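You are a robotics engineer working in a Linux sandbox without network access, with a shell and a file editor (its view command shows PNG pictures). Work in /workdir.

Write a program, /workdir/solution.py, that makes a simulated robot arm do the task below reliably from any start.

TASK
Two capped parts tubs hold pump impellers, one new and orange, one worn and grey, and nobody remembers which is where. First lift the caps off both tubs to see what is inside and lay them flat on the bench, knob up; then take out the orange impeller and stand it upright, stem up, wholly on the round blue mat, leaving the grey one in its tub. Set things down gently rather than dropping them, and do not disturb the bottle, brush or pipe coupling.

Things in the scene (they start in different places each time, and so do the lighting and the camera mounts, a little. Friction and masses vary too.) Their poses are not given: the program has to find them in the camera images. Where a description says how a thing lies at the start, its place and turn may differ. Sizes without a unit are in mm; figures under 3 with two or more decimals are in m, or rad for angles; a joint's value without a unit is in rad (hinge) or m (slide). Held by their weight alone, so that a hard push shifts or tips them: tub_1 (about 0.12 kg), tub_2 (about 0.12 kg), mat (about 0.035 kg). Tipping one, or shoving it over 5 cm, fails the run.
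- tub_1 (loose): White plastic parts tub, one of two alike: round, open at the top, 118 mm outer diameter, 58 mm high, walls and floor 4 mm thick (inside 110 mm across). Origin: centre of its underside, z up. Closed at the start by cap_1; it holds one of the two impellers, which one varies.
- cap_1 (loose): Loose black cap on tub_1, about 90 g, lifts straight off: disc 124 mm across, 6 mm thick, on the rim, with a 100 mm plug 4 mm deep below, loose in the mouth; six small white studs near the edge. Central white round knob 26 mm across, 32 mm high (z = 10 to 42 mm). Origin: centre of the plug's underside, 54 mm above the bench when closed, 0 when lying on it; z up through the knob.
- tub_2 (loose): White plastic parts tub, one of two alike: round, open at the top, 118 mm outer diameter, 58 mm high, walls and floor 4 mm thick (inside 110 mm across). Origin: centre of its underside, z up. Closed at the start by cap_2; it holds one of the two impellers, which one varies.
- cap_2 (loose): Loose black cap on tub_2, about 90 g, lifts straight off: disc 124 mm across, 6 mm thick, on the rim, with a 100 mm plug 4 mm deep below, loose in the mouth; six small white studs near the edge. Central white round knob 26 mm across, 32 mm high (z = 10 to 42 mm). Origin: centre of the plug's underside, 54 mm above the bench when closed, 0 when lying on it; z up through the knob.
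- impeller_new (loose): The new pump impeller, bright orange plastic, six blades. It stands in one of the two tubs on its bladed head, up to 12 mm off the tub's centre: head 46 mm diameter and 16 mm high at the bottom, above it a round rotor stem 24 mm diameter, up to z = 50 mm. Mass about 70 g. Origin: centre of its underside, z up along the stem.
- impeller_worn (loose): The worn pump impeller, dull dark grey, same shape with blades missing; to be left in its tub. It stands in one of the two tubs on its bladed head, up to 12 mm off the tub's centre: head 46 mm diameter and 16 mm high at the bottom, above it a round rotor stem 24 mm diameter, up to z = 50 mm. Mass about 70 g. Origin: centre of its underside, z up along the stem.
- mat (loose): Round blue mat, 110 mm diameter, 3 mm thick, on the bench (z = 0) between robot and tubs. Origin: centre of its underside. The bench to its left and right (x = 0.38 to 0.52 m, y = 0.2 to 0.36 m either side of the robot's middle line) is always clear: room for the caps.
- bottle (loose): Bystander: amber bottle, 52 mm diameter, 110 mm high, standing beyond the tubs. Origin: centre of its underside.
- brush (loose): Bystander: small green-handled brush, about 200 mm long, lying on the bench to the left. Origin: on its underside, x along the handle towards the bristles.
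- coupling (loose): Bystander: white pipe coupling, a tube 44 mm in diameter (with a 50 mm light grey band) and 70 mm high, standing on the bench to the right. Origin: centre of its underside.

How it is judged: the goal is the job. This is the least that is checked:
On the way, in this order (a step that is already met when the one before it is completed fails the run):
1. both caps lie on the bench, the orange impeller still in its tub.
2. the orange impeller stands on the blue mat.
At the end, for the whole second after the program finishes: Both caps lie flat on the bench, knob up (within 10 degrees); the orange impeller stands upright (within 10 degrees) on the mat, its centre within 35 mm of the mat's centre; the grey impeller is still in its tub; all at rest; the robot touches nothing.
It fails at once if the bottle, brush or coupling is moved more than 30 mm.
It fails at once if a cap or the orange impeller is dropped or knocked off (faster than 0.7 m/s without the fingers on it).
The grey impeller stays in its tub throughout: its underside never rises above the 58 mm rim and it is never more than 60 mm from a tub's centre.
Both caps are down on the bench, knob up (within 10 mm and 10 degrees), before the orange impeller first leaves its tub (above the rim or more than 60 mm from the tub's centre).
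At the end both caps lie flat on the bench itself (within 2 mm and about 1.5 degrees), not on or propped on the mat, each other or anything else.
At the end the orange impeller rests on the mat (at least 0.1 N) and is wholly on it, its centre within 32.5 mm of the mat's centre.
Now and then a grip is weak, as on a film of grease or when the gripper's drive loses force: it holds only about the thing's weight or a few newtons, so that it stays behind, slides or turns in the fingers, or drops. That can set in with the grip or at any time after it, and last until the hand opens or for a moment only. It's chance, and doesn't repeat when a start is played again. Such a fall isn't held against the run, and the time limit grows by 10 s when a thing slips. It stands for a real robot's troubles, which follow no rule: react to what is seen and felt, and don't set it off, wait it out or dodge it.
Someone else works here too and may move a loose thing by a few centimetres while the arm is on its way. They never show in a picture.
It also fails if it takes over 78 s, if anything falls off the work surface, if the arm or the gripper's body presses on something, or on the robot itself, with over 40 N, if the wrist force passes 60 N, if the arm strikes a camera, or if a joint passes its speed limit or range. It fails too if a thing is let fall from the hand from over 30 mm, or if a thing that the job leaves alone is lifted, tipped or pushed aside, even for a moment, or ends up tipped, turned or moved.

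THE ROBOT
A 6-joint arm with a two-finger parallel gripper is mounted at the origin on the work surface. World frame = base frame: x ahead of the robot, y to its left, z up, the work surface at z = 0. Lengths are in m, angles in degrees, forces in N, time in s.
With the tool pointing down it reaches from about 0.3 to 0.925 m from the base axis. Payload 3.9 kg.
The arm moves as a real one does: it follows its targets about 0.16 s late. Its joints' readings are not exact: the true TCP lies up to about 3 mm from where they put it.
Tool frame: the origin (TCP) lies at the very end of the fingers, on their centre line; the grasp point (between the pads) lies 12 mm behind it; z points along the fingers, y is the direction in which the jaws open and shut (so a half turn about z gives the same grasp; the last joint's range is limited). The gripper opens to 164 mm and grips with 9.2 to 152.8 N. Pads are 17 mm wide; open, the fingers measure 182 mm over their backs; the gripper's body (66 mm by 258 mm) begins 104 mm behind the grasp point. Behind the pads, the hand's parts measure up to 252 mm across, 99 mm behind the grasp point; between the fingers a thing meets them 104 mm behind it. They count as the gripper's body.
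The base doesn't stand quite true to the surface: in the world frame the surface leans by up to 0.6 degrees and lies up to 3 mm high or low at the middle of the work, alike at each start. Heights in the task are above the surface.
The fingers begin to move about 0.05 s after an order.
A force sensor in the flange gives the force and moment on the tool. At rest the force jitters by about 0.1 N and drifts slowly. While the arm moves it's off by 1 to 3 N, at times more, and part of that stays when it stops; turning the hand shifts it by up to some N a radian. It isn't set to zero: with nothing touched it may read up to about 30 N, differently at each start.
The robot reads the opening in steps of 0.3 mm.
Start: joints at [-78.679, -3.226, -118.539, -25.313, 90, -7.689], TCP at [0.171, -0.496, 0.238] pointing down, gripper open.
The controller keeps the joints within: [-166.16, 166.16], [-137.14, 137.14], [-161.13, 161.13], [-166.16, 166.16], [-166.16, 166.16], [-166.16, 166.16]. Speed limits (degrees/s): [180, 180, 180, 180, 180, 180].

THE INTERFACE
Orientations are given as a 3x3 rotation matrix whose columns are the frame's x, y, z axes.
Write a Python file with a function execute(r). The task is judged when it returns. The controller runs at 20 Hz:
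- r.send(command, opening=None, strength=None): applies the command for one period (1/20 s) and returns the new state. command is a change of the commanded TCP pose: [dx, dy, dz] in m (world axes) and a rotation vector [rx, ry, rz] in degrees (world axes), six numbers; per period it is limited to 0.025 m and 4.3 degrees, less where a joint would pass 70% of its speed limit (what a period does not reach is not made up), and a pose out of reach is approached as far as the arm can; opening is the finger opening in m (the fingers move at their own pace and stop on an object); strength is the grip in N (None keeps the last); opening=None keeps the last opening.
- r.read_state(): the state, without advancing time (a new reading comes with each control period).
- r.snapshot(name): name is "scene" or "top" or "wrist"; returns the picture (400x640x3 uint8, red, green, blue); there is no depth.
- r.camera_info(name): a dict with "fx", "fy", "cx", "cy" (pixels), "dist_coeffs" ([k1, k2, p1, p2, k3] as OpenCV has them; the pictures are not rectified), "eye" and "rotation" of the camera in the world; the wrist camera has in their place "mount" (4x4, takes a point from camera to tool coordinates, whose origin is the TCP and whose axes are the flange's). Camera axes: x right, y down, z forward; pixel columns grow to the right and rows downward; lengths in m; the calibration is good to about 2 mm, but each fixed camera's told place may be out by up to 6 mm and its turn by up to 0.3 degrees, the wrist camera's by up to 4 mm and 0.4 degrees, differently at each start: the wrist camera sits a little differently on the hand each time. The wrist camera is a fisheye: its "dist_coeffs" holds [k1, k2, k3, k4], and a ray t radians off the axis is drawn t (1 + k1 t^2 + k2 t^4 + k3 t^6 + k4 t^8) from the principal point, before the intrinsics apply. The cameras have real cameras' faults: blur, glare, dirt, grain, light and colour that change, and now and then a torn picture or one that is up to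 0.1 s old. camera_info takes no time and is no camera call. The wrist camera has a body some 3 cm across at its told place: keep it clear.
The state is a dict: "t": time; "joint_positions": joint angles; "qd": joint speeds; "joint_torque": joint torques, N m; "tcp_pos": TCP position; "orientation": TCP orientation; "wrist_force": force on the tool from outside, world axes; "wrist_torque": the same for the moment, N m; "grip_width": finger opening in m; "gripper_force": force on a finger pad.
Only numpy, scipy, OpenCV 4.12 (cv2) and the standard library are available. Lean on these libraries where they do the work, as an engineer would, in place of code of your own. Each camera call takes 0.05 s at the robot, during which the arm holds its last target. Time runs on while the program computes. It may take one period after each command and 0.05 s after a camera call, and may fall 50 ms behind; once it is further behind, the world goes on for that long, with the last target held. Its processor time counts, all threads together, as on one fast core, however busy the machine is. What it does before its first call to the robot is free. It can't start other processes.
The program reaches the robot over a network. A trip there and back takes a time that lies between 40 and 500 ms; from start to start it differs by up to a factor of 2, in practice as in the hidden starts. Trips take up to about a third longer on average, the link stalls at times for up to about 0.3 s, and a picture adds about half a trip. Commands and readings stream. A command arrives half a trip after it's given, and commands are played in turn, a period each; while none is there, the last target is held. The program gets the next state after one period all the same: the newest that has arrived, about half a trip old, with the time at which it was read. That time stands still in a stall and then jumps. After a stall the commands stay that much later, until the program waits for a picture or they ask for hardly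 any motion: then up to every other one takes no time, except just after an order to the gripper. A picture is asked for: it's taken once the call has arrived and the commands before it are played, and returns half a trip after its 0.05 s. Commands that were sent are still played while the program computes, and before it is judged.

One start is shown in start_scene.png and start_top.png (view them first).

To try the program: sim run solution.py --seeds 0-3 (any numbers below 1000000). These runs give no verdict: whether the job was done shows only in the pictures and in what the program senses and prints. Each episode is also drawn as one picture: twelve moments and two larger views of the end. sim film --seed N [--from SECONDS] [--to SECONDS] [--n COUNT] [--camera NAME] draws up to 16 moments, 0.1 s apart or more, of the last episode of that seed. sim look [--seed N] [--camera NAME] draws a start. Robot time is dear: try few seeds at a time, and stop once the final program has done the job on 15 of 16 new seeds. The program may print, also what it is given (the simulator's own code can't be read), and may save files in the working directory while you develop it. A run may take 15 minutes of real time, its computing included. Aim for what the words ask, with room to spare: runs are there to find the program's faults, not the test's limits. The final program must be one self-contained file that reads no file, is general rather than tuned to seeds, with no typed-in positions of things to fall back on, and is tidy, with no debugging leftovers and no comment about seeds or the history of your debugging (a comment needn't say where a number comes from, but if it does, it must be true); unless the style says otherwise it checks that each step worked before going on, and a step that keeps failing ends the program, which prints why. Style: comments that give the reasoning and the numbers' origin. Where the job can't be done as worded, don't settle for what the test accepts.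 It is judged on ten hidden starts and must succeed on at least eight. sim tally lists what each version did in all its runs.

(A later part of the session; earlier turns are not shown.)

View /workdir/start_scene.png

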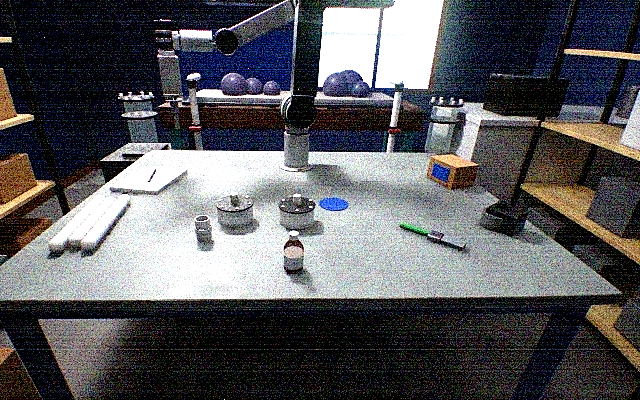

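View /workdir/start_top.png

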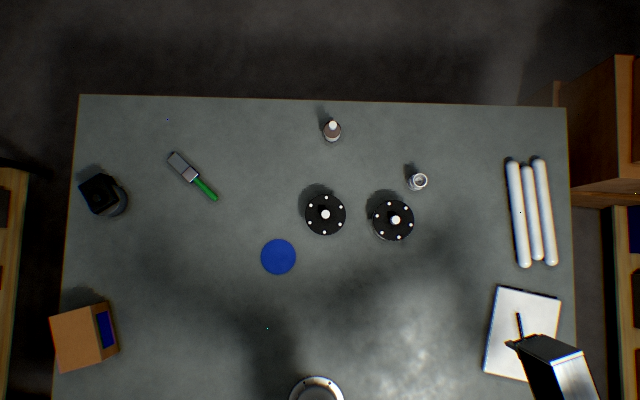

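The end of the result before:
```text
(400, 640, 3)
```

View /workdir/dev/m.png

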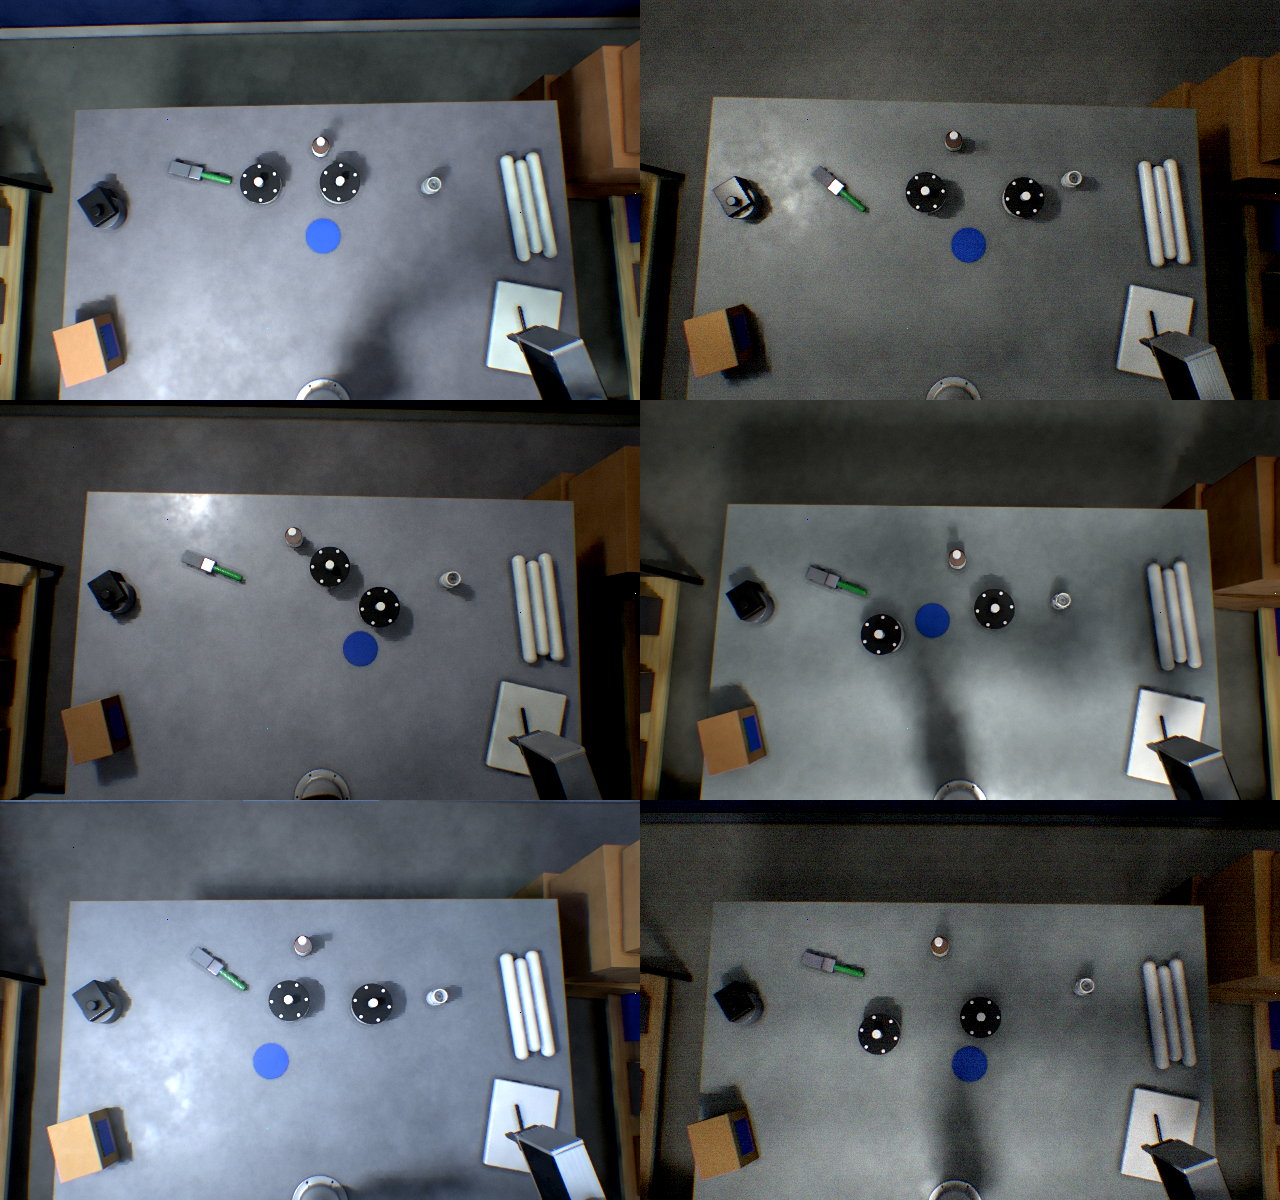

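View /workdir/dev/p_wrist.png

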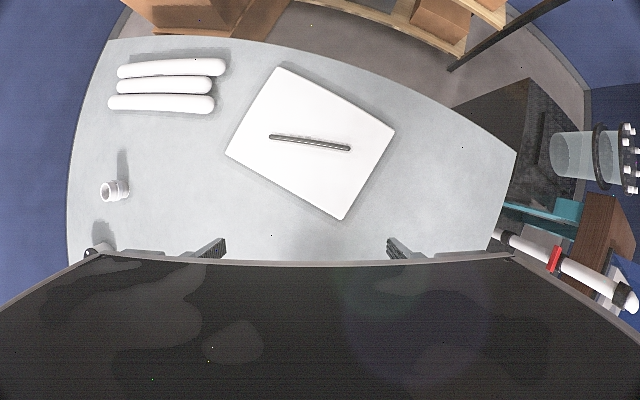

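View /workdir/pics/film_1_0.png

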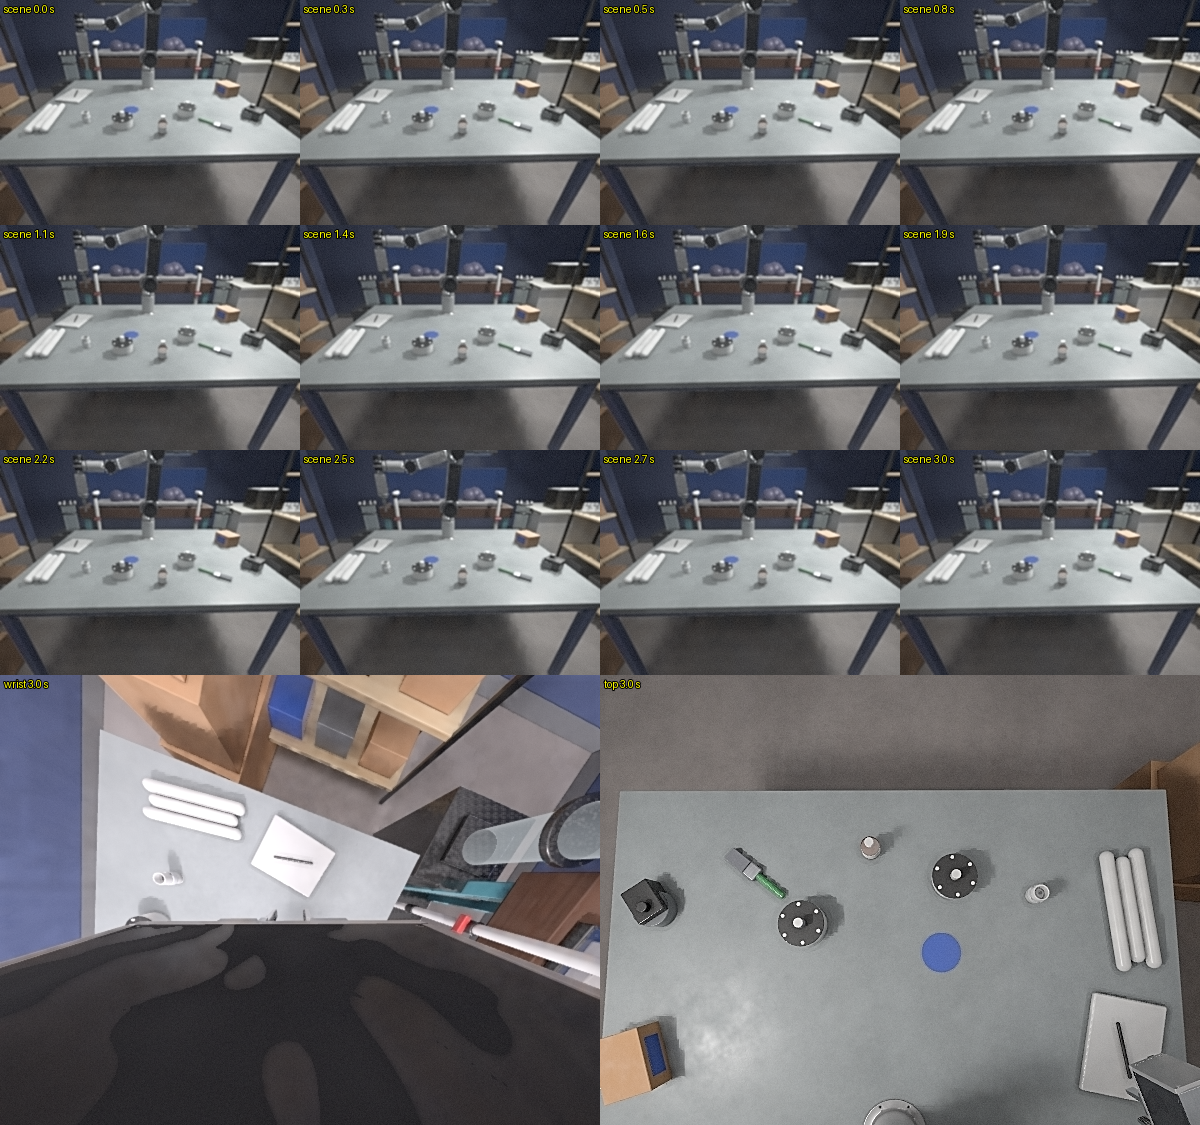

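```bash
cd /workdir; cat > dev/collect.py <<'E'
import numpy as np, cv2, pickle
from scipy.spatial.transform import Rotation as Rot
def down(yaw):
    c,s=np.cos(yaw),np.sin(yaw); return np.array([[c,s,0],[s,-c,0],[0,0,-1.]])
def execute(r):
    np.set_printoptions(precision=4,suppress=True)
    shots=[];log=[]
    s=r.read_state(); P=[s['tcp_pos'].copy(),s['orientation'].copy()]
    def send(c,o=None,f=None):
        s=r.send(c,o,f); log.append((s,P[0].copy())); return s
    def snap(n,tag):
        im=r.snapshot(n); shots.append(dict(tag=tag,name=n,im=im,info=r.camera_info(n),s=r.read_state())); return im
    def wait(n,o=None,f=None):
        for i in range(n): s=send([0]*6,o,f)
        return s
    def move(p,R=None,v=0.35,o=None,w=8):
        p=np.array(p,float);R=P[1] if R is None else R
        d=p-P[0]; rv=Rot.from_matrix(R@P[1].T).as_rotvec(degrees=True)
        n=int(max(np.linalg.norm(d)/v*1.57,np.linalg.norm(rv)/60*1.57,0.4)*20)
        u=np.diff((1-np.cos(np.linspace(0,np.pi,n+1)))/2)
        for k in u:
            P[0]=P[0]+d*k; send(np.r_[d*k,rv*k],o)
        P[1]=R
        s=wait(w); print('move',round(s['t'],2),p,s['tcp_pos']-p,s['joint_positions'].round(0))
    def touch(z):
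        f0=wait(3)['wrist_force'][2]
        while P[0][2]>z:
            P[0]=P[0]+[0,0,-.0005]; s=send([0,0,-.0005,0,0,0])
            print('  ',round(s['t'],2),P[0][2].round(4),s['tcp_pos'][2].round(4),(s['wrist_force'][2]-f0).round(1))
            if s['wrist_force'][2]-f0>4: break
        for i in range(8):
            s=wait(1); print('  w',round(s['t'],2),P[0][2].round(4),s['tcp_pos'][2].round(4),(s['wrist_force'][2]-f0).round(1))
    ci=r.camera_info('top')
    K=np.array([[ci['fx'],0,ci['cx']],[0,ci['fy'],ci['cy']],[0,0,1]])
    def ortho(im,z):
        X,Y=np.meshgrid(np.arange(.3,.9,.003),np.arange(-.4,.4,.003),indexing='ij')
        p=(np.stack([X,Y,0*X+z],-1).reshape(-1,3)-ci['eye'])@ci['rotation']
        uv=cv2.projectPoints(p,np.zeros(3),np.zeros(3),K,ci['dist_coeffs'])[0].reshape(*X.shape,2).astype('f')
        return cv2.remap(im,uv,None,1),X,Y
    im=snap('top','start')
    o,X,Y=ortho(im,.096); g=o.mean(2).astype('f')
    yy,xx=np.mgrid[-16:17,-16:17];rr=np.hypot(xx,yy)*3
    m=cv2.matchTemplate(np.pad(g,16,mode='edge'),(rr<13).astype('f'),cv2.TM_CCOEFF_NORMED)
    m=m-cv2.blur(g,(25,25))/g.mean()
    caps=[]
    for k in range(2):
        i=np.unravel_index(m.argmax(),m.shape); caps.append(np.array([X[i],Y[i]])); m[np.hypot(X-X[i],Y-Y[i])<.1]=-9
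    caps.sort(key=lambda c:c[1]); print(caps)
    o,X,Y=ortho(im,.003); o=o.astype('f'); b=o[...,2]>1.8*o[...,0]+10; mat=np.array([np.median(X[b]),np.median(Y[b])]);print(mat)
    snap('wrist','open')
    for c,side in zip(caps,(-1,1)):
        move([*c,.2],down(0),o=.08); snap('wrist','h200');snap('top','h200')
        move([*c,.125]); snap('wrist','h125')
        move([*c,.071],v=.1); snap('wrist','h70')
        wait(14,0.0,25); snap('wrist','grip'); snap('scene','grip')
        move([*c,.12],v=.15); snap('wrist','lift')
        move([.45,side*.28,.12]); move([.45,side*.28,.026],v=.15)
        touch(.008); wait(8,.06); snap('wrist','rel')
        move([.45,side*.28,.15]); snap('wrist','after')
    for c in caps:
        move([*c,.15],o=.054); im=snap('wrist','tub150')
        move([*c,.08]); snap('wrist','tub80')
    move([*mat,.12],o=0.0); snap('wrist','mat');snap('top','mat')
    pickle.dump((shots,log),open('/workdir/dev/c0.pkl','wb'))
E
sim run dev/collect.py --seeds 2; python3 -c "
import pickle,cv2,numpy as np
sh,log=pickle.load(open('dev/c0.pkl','rb'))
a=[]
for s in sh:
    im=s['im'][...,::-1].copy(); cv2.putText(im,s['tag'],(5,390),0,.7,(0,255,255),2); a.append(im)
print(len(a))
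while len(a)%9: a.append(a[0]*0)
for k in range(0,len(a),9): cv2.imwrite(f'dev/m{k//9}.png',np.vstack([np.hstack(a[k+i:k+i+3]) for i in (0,3,6)]))
"
```

```text
seed 2: ran (37.95 s, 0.05 s of it while the program computed)
  peaks (forces smoothed over 0.04 s; joint_speed as a share of its limit): {'wrist_N': 38.03, 'joint_speed': 0.37}; upsets: ['mat was moved 19 mm at 15.3 s']
  printed:
    [array([ 0.636, -0.202]), array([0.648, 0.095])]
    [ 0.492 -0.037]
    move 3.31 [ 0.636 -0.202  0.2  ] [-0.0002 -0.0004  0.0004] [ -24.   18. -101.  -29.   90.  -24.]
    move 4.47 [ 0.636 -0.202  0.125] [ 0.0005 -0.0003  0.0014] [ -24.   24. -107.  -40.   90.  -24.]
    move 5.86 [ 0.636 -0.202  0.071] [-0.     -0.0001  0.0009] [ -24.   29. -109.  -49.   90.  -24.]
    move 8.01 [ 0.636 -0.202  0.12 ] [-0.0002  0.     -0.0004] [ -24.   24. -107.  -41.   90.  -24.]
    move 9.5 [ 0.45 -0.28  0.12] [ 0.0006 -0.0001  0.0004] [ -39.    9. -129.  -48.   90.  -39.]
    move 10.84 [ 0.45  -0.28   0.026] [ 0.     -0.0002  0.0009] [ -40.   24. -134.  -68.   90.  -40.]
       11.04 0.0255 0.0265 0.2
       11.07 0.025 0.0265 0.1
       11.15 0.0245 0.0265 -0.2
       11.2 0.024 0.0263 0.6
       11.25 0.0235 0.026 0.1
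       11.3 0.023 0.0256 0.5
       11.35 0.0225 0.0251 0.2
       11.39 0.022 0.0247 0.2
       11.44 0.0215 0.0242 0.3
       11.48 0.021 0.0238 0.3
       11.55 0.0205 0.0231 0.4
       11.58 0.02 0.0228 -0.5
       11.65 0.0195 0.0221 0.1
       11.68 0.019 0.0218 -0.2
       11.74 0.0185 0.0212 0.4
       11.79 0.018 0.0207 0.7
       11.84 0.0175 0.0202 0.3
       11.89 0.017 0.0197 0.2
       11.95 0.0165 0.0191 1.0
       12.0 0.016 0.0186 0.6
       12.05 0.0155 0.0183 7.5
      w 12.1 0.0155 0.0183 12.1
      w 12.14 0.0155 0.0183 16.1
      w 12.2 0.0155 0.0182 22.1
      w 12.25 0.0155 0.0182 24.6
      w 12.29 0.0155 0.0182 25.7
      w 12.34 0.0155 0.0182 26.5
      w 12.39 0.0155 0.0182 26.9
      w 12.45 0.0155 0.0182 26.8
    move 14.04 [ 0.45 -0.28  0.15] [-0.0005  0.0003 -0.0013] [ -40.    5. -127.  -42.   90.  -40.]
    move 16.5 [0.648 0.095 0.2  ] [-0.0001 -0.0005  0.0004] [   2.   16. -103.  -29.   90.    2.]
    move 17.77 [0.648 0.095 0.125] [ 0.0004 -0.0001  0.0015] [   2.   22. -109.  -41.   90.    2.]
    move 19.16 [0.648 0.095 0.071] [ 0.0001 -0.0001  0.0006] [   2.   28. -112.  -50.   90.    2.]
    move 21.32 [0.648 0.095 0.12 ] [-0.0003 -0.0002 -0.0004] [   2.   23. -109.  -42.   90.    2.]
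    move 23.09 [0.45 0.28 0.12] [ 0.0004 -0.0004  0.0004] [  24.    9. -129.  -48.   90.   24.]
    move 24.45 [0.45  0.28  0.026] [ 0.0002 -0.0001  0.0007] [  24.   24. -134.  -68.   90.   24.]
       24.64 0.0255 0.0265 0.1
       24.69 0.025 0.0264 0.0
       24.74 0.0245 0.0264 0.1
       24.79 0.024 0.0263 0.1
       24.84 0.0235 0.0261 0.1
       24.9 0.023 0.0256 0.1
       24.93 0.0225 0.0254 -0.0
       24.99 0.022 0.0248 -0.1
       25.05 0.0215 0.0242 -0.6
       25.06 0.021 0.0241 -0.5
       25.06 0.0205 0.0241 -0.5
       25.2 0.02 0.0227 -0.9
       25.25 0.0195 0.0223 -1.0
       25.29 0.019 0.022 -1.0
       25.35 0.0185 0.0218 -0.8
       25.39 0.018 0.0215 -0.5
       25.45 0.0175 0.021 -0.8
       25.5 0.017 0.0206 0.1
       25.55 0.0165 0.0201 0.0
       25.6 0.016 0.0196 0.2
       25.64 0.0155 0.0192 0.1
       25.69 0.015 0.019 8.7
      w 25.74 0.015 0.019 14.1
      w 25.79 0.015 0.0189 18.7
      w 25.84 0.015 0.0189 23.6
      w 25.89 0.015 0.0189 28.4
      w 25.95 0.015 0.0188 33.6
      w 25.98 0.015 0.0188 35.4
      w 26.04 0.015 0.0188 37.1
      w 26.1 0.015 0.0188 37.8
    move 27.82 [0.45 0.28 0.15] [-0.0007 -0.0005 -0.0013] [  24.    5. -127.  -42.   90.   24.]
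    move 30.63 [ 0.636 -0.202  0.15 ] [-0.0003  0.0005  0.0003] [ -24.   21. -105.  -37.   90.  -24.]
    move 31.87 [ 0.636 -0.202  0.08 ] [ 0.0005 -0.0004  0.0013] [ -24.   28. -109.  -47.   90.  -24.]
    move 33.81 [0.648 0.095 0.15 ] [-0.0003 -0.0006 -0.0001] [   2.   20. -107.  -37.   90.    2.]
    move 34.78 [0.648 0.095 0.08 ] [ 0.0006 -0.0002  0.0016] [   2.   27. -111.  -48.   90.    2.]
    move 36.25 [ 0.492 -0.037  0.12 ] [0.0005 0.0001 0.0002] [ -12.    5. -135.  -49.   90.  -12.]
seed 2 drawn, picture: /workdir/pics/film_2_2.png
1 run
26
```

View /workdir/dev/m0.png

View /workdir/dev/m2.png

View /workdir/dev/m1.png

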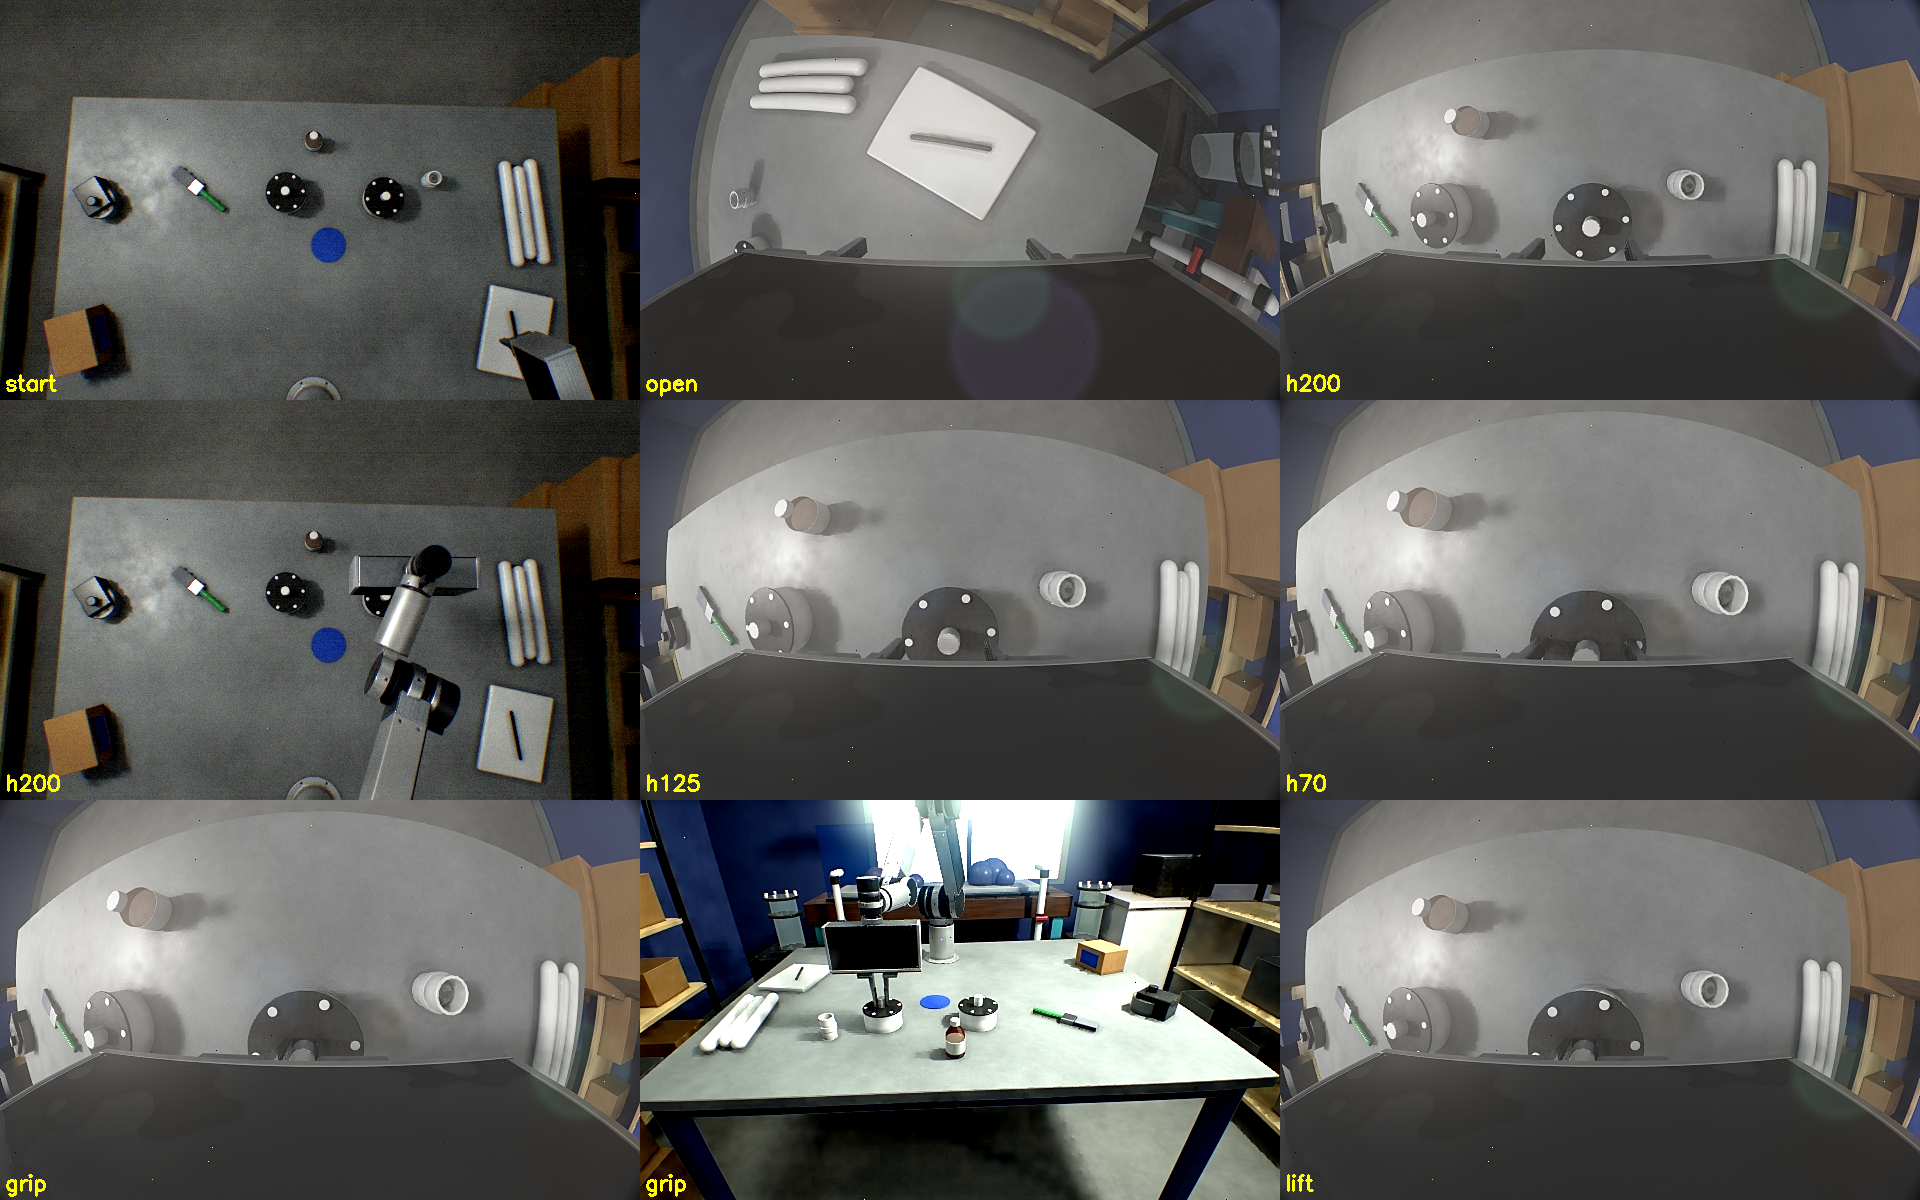

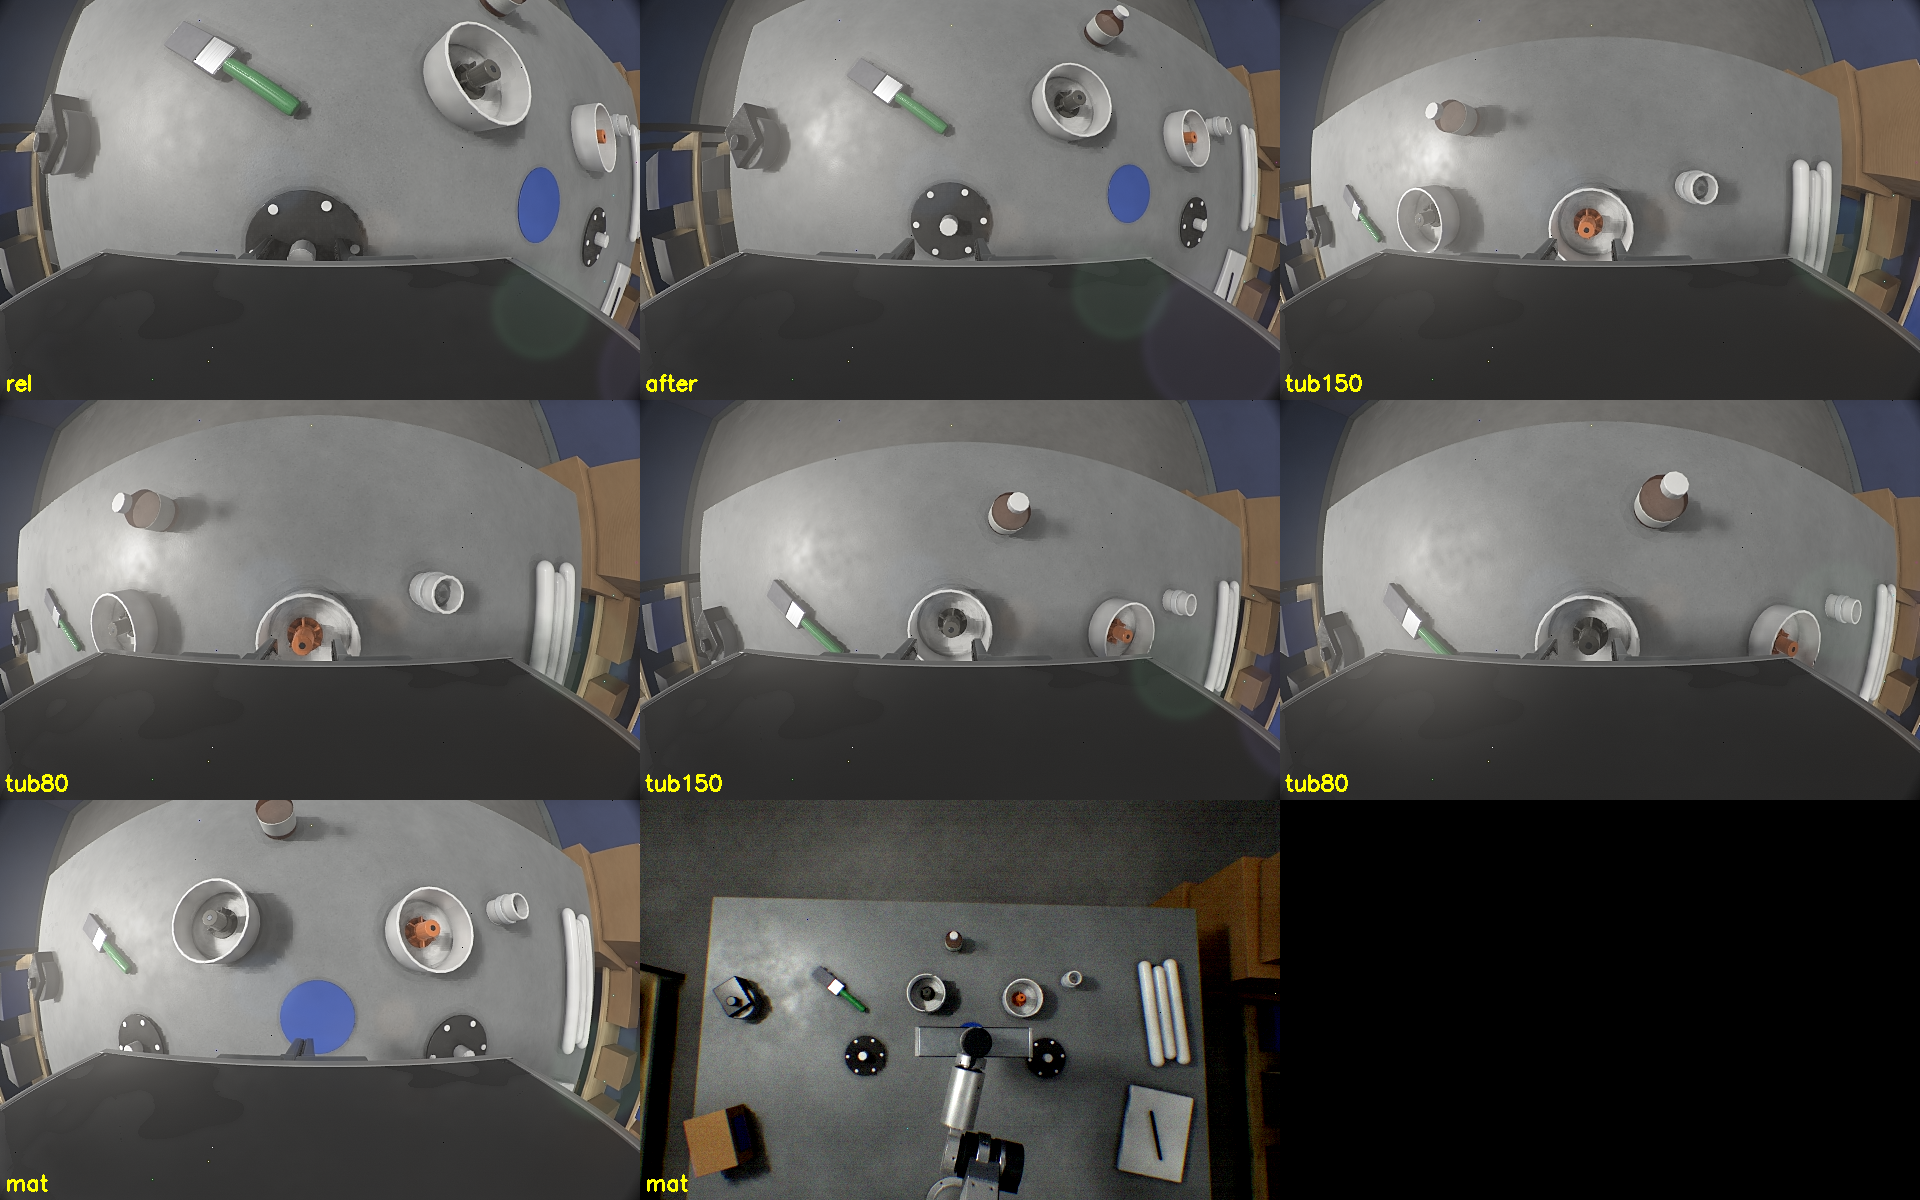

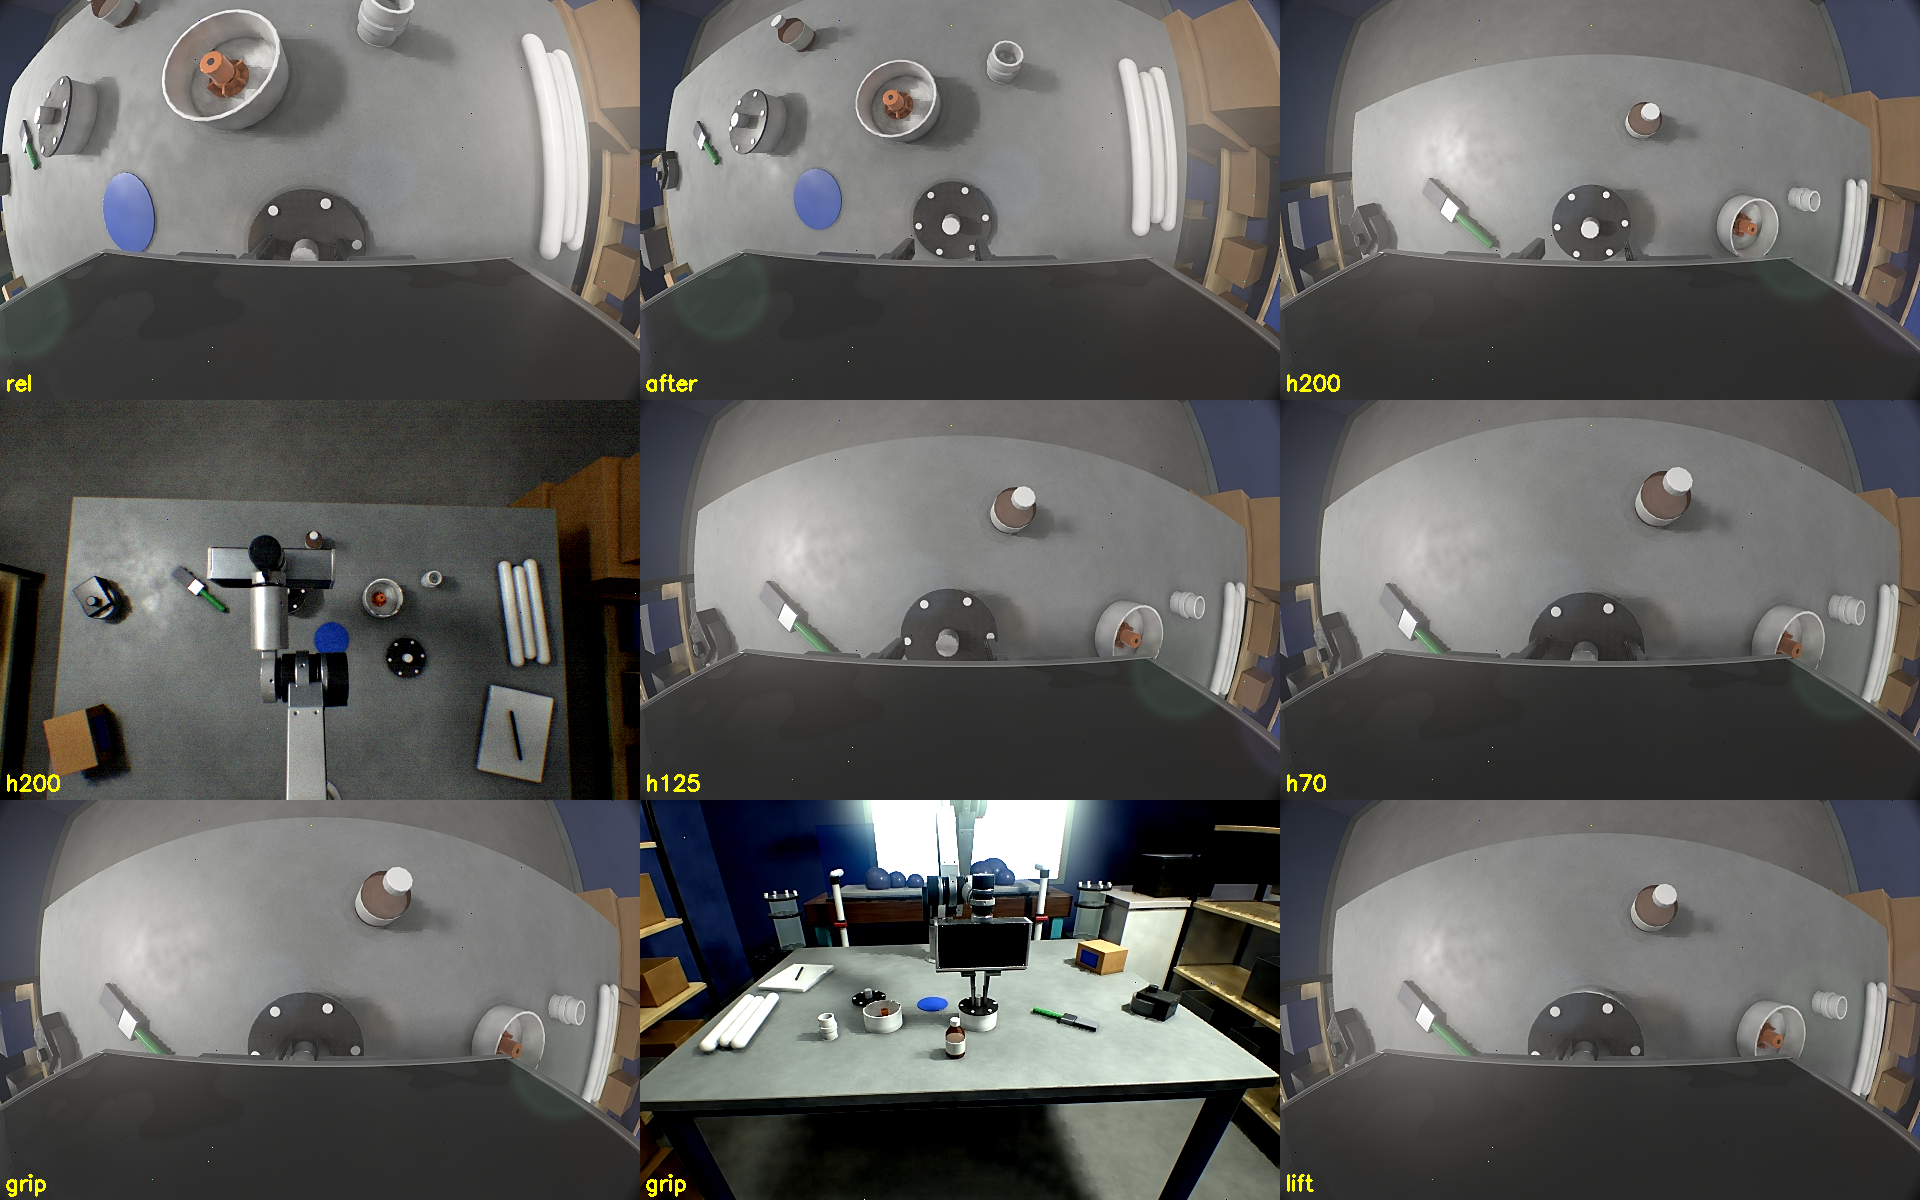

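```bash
cd /workdir; python3 -c "
import pickle,cv2,numpy as np
sh,log=pickle.load(open('dev/c0.pkl','rb'))
print([(i,s['tag']) for i,s in enumerate(sh)])
def z(i,x=310,y=215): return cv2.resize(sh[i]['im'][y-55:y+55,x-75:x+75,::-1],None,fx=4,fy=4,interpolation=cv2.INTER_CUBIC)
cv2.imwrite('dev/m.png',np.vstack([np.hstack([z(2),z(4),z(6)]),np.hstack([z(20),z(21),z(24)]),np.hstack([z(9,220,75),z(0,335,200),z(7,200,200)])]))
print(sh[2]['info'])
for s,p in log[105:140]: print(round(s['t'],2),s['grip_width'],s['gripper_force'],s['wrist_force'].round(1),s['tcp_pos'].round(4))
F=np.array([s['wrist_force'] for s,p in log]);T=np.array([s['t'] for s,p in log]);Z=np.array([s['tcp_pos'][2] for s,p in log])
im=np.full((600,1900,3),255,np.uint8)
for k,c in enumerate([(0,0,255),(0,160,0),(255,0,0)]): cv2.polylines(im,[np.c_[T*50,100+200*k-10*(F[:,k]-F[0,k])].astype(int)],False,c)
cv2.polylines(im,[np.c_[T*50,600-Z*2000].astype(int)],False,(0,0,0))
cv2.imwrite('dev/f.png',im)
"
```

View /workdir/dev/m.png

View /workdir/dev/f.png

```text
[(0, 'start'), (1, 'open'), (2, 'h200'), (3, 'h200'), (4, 'h125'), (5, 'h70'), (6, 'grip'), (7, 'grip'), (8, 'lift'), (9, 'rel'), (10, 'after'), (11, 'h200'), (12, 'h200'), (13, 'h125'), (14, 'h70'), (15, 'grip'), (16, 'grip'), (17, 'lift'), (18, 'rel'), (19, 'after'), (20, 'tub150'), (21, 'tub80'), (22, 'tub150'), (23, 'tub80'), (24, 'mat'), (25, 'mat')]
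{'fx': 247.69600000000003, 'fy': 247.84000000000003, 'cx': 322.44, 'cy': 220.308, 'dist_coeffs': array([-0.02382,  0.00268, -0.0012 , -0.0003 ]), 'mount': array([[-1.09450894e-05, -9.77993246e-01, -2.08636550e-01,
         7.35319613e-02],
       [ 9.99999999e-01, -1.80351856e-05,  3.20806699e-05,
         1.94059880e-02],
       [-3.51374774e-05, -2.08636550e-01,  9.77993246e-01,
        -2.33598082e-01],
       [ 0.00000000e+00,  0.00000000e+00,  0.00000000e+00,
         1.00000000e+00]])}
6.47 0.040513 0.0 [ -1.1  -4.2 -25.6] [ 0.6361 -0.2021  0.0713]
6.53 0.030624 1.0610143840312958 [ -0.3  -4.9 -25.8] [ 0.6361 -0.2021  0.0713]
6.58 0.025201 25.054754385049947 [ -0.6  -4.1 -25.6] [ 0.6361 -0.2021  0.0713]
6.63 0.025201 24.994912685006057 [ -0.9  -4.  -25.6] [ 0.6361 -0.2021  0.0713]
6.67 0.025201 24.994733926500885 [ -0.9  -4.2 -25.4] [ 0.6361 -0.2021  0.0713]
6.71 0.025201 24.994981141812787 [ -0.7  -4.2 -25.4] [ 0.6361 -0.2021  0.0713]
7.16 0.025201 24.994888433079723 [ -1.1  -4.1 -25.5] [ 0.6361 -0.2021  0.0713]
7.21 0.025201 24.9949477329983 [ -0.8  -4.1 -25.3] [ 0.6361 -0.2021  0.0713]
7.26 0.025201 24.995077155981562 [ -0.8  -4.2 -25.5] [ 0.6361 -0.2021  0.0713]
7.31 0.025201 24.99441941889927 [ -0.5  -4.  -25. ] [ 0.6361 -0.2021  0.0713]
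7.35 0.025201 24.98838272660805 [ -1.   -3.8 -27.5] [ 0.6357 -0.202   0.0714]
7.41 0.025201 24.98868295371267 [ -1.6  -4.3 -29.2] [ 0.6347 -0.2015  0.0727]
7.47 0.025201 24.989168201691427 [ -1.1  -4.2 -29.3] [ 0.6344 -0.2014  0.0769]
7.5 0.025201 24.988746614656918 [ -0.8  -4.1 -29. ] [ 0.6347 -0.2015  0.0806]
7.55 0.025201 24.988320399206145 [ -0.6  -4.5 -27.3] [ 0.6351 -0.2017  0.0872]
7.61 0.025201 24.988657674629735 [ -0.4  -4.7 -25.7] [ 0.6355 -0.2019  0.0955]
7.66 0.025201 24.988686090963768 [  0.1  -4.6 -26.7] [ 0.6358 -0.202   0.1024]
7.71 0.025201 24.98860092400122 [ -1.2  -4.5 -26.9] [ 0.6359 -0.2021  0.1086]
7.77 0.025201 24.988372837555062 [ -2.1  -3.8 -26. ] [ 0.6361 -0.2021  0.1141]
7.81 0.025201 24.98888051479014 [ -1.8  -4.4 -25.9] [ 0.6362 -0.2022  0.1167]
7.86 0.025201 24.988093513446472 [ -1.7  -4.5 -26.3] [ 0.6361 -0.2021  0.1184]
7.91 0.025201 24.989068833845636 [ -1.4  -4.5 -27. ] [ 0.636  -0.2021  0.1191]
7.97 0.025201 24.98860560163422 [ -1.   -4.5 -27.1] [ 0.6358 -0.202   0.1194]
8.01 0.025201 24.988705701646552 [ -1.   -4.4 -27.1] [ 0.6358 -0.202   0.1196]
8.24 0.025201 24.988396051473103 [ -1.2  -4.2 -27.3] [ 0.6359 -0.202   0.12  ]
8.29 0.025201 24.98910949001953 [ -1.1  -4.1 -27.3] [ 0.6359 -0.2021  0.1201]
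8.34 0.025201 24.988446920280296 [ -1.2  -4.2 -27.6] [ 0.636  -0.2021  0.1201]
8.4 0.025201 24.9885675354534 [  0.9  -3.7 -26.8] [ 0.6359 -0.2023  0.1206]
8.44 0.025201 24.9887107350645 [  1.9  -4.2 -27.2] [ 0.6347 -0.2028  0.1208]
8.49 0.025201 24.988844316184213 [  2.2  -4.4 -27.5] [ 0.6313 -0.2042  0.1209]
8.55 0.025201 24.989035640913073 [  2.   -2.7 -27.8] [ 0.6245 -0.207   0.1208]
8.6 0.025201 24.98837146345295 [  2.2  -3.3 -28.3] [ 0.6163 -0.2105  0.1207]
8.65 0.025201 24.98839228998662 [  1.4  -3.8 -27.2] [ 0.6062 -0.2149  0.1207]
8.7 0.025201 24.98850089015974 [  1.3  -3.6 -27.6] [ 0.5942 -0.2201  0.1208]
8.75 0.025201 24.98859707432416 [  1.8  -3.6 -28.7] [ 0.5807 -0.226   0.1209]
```

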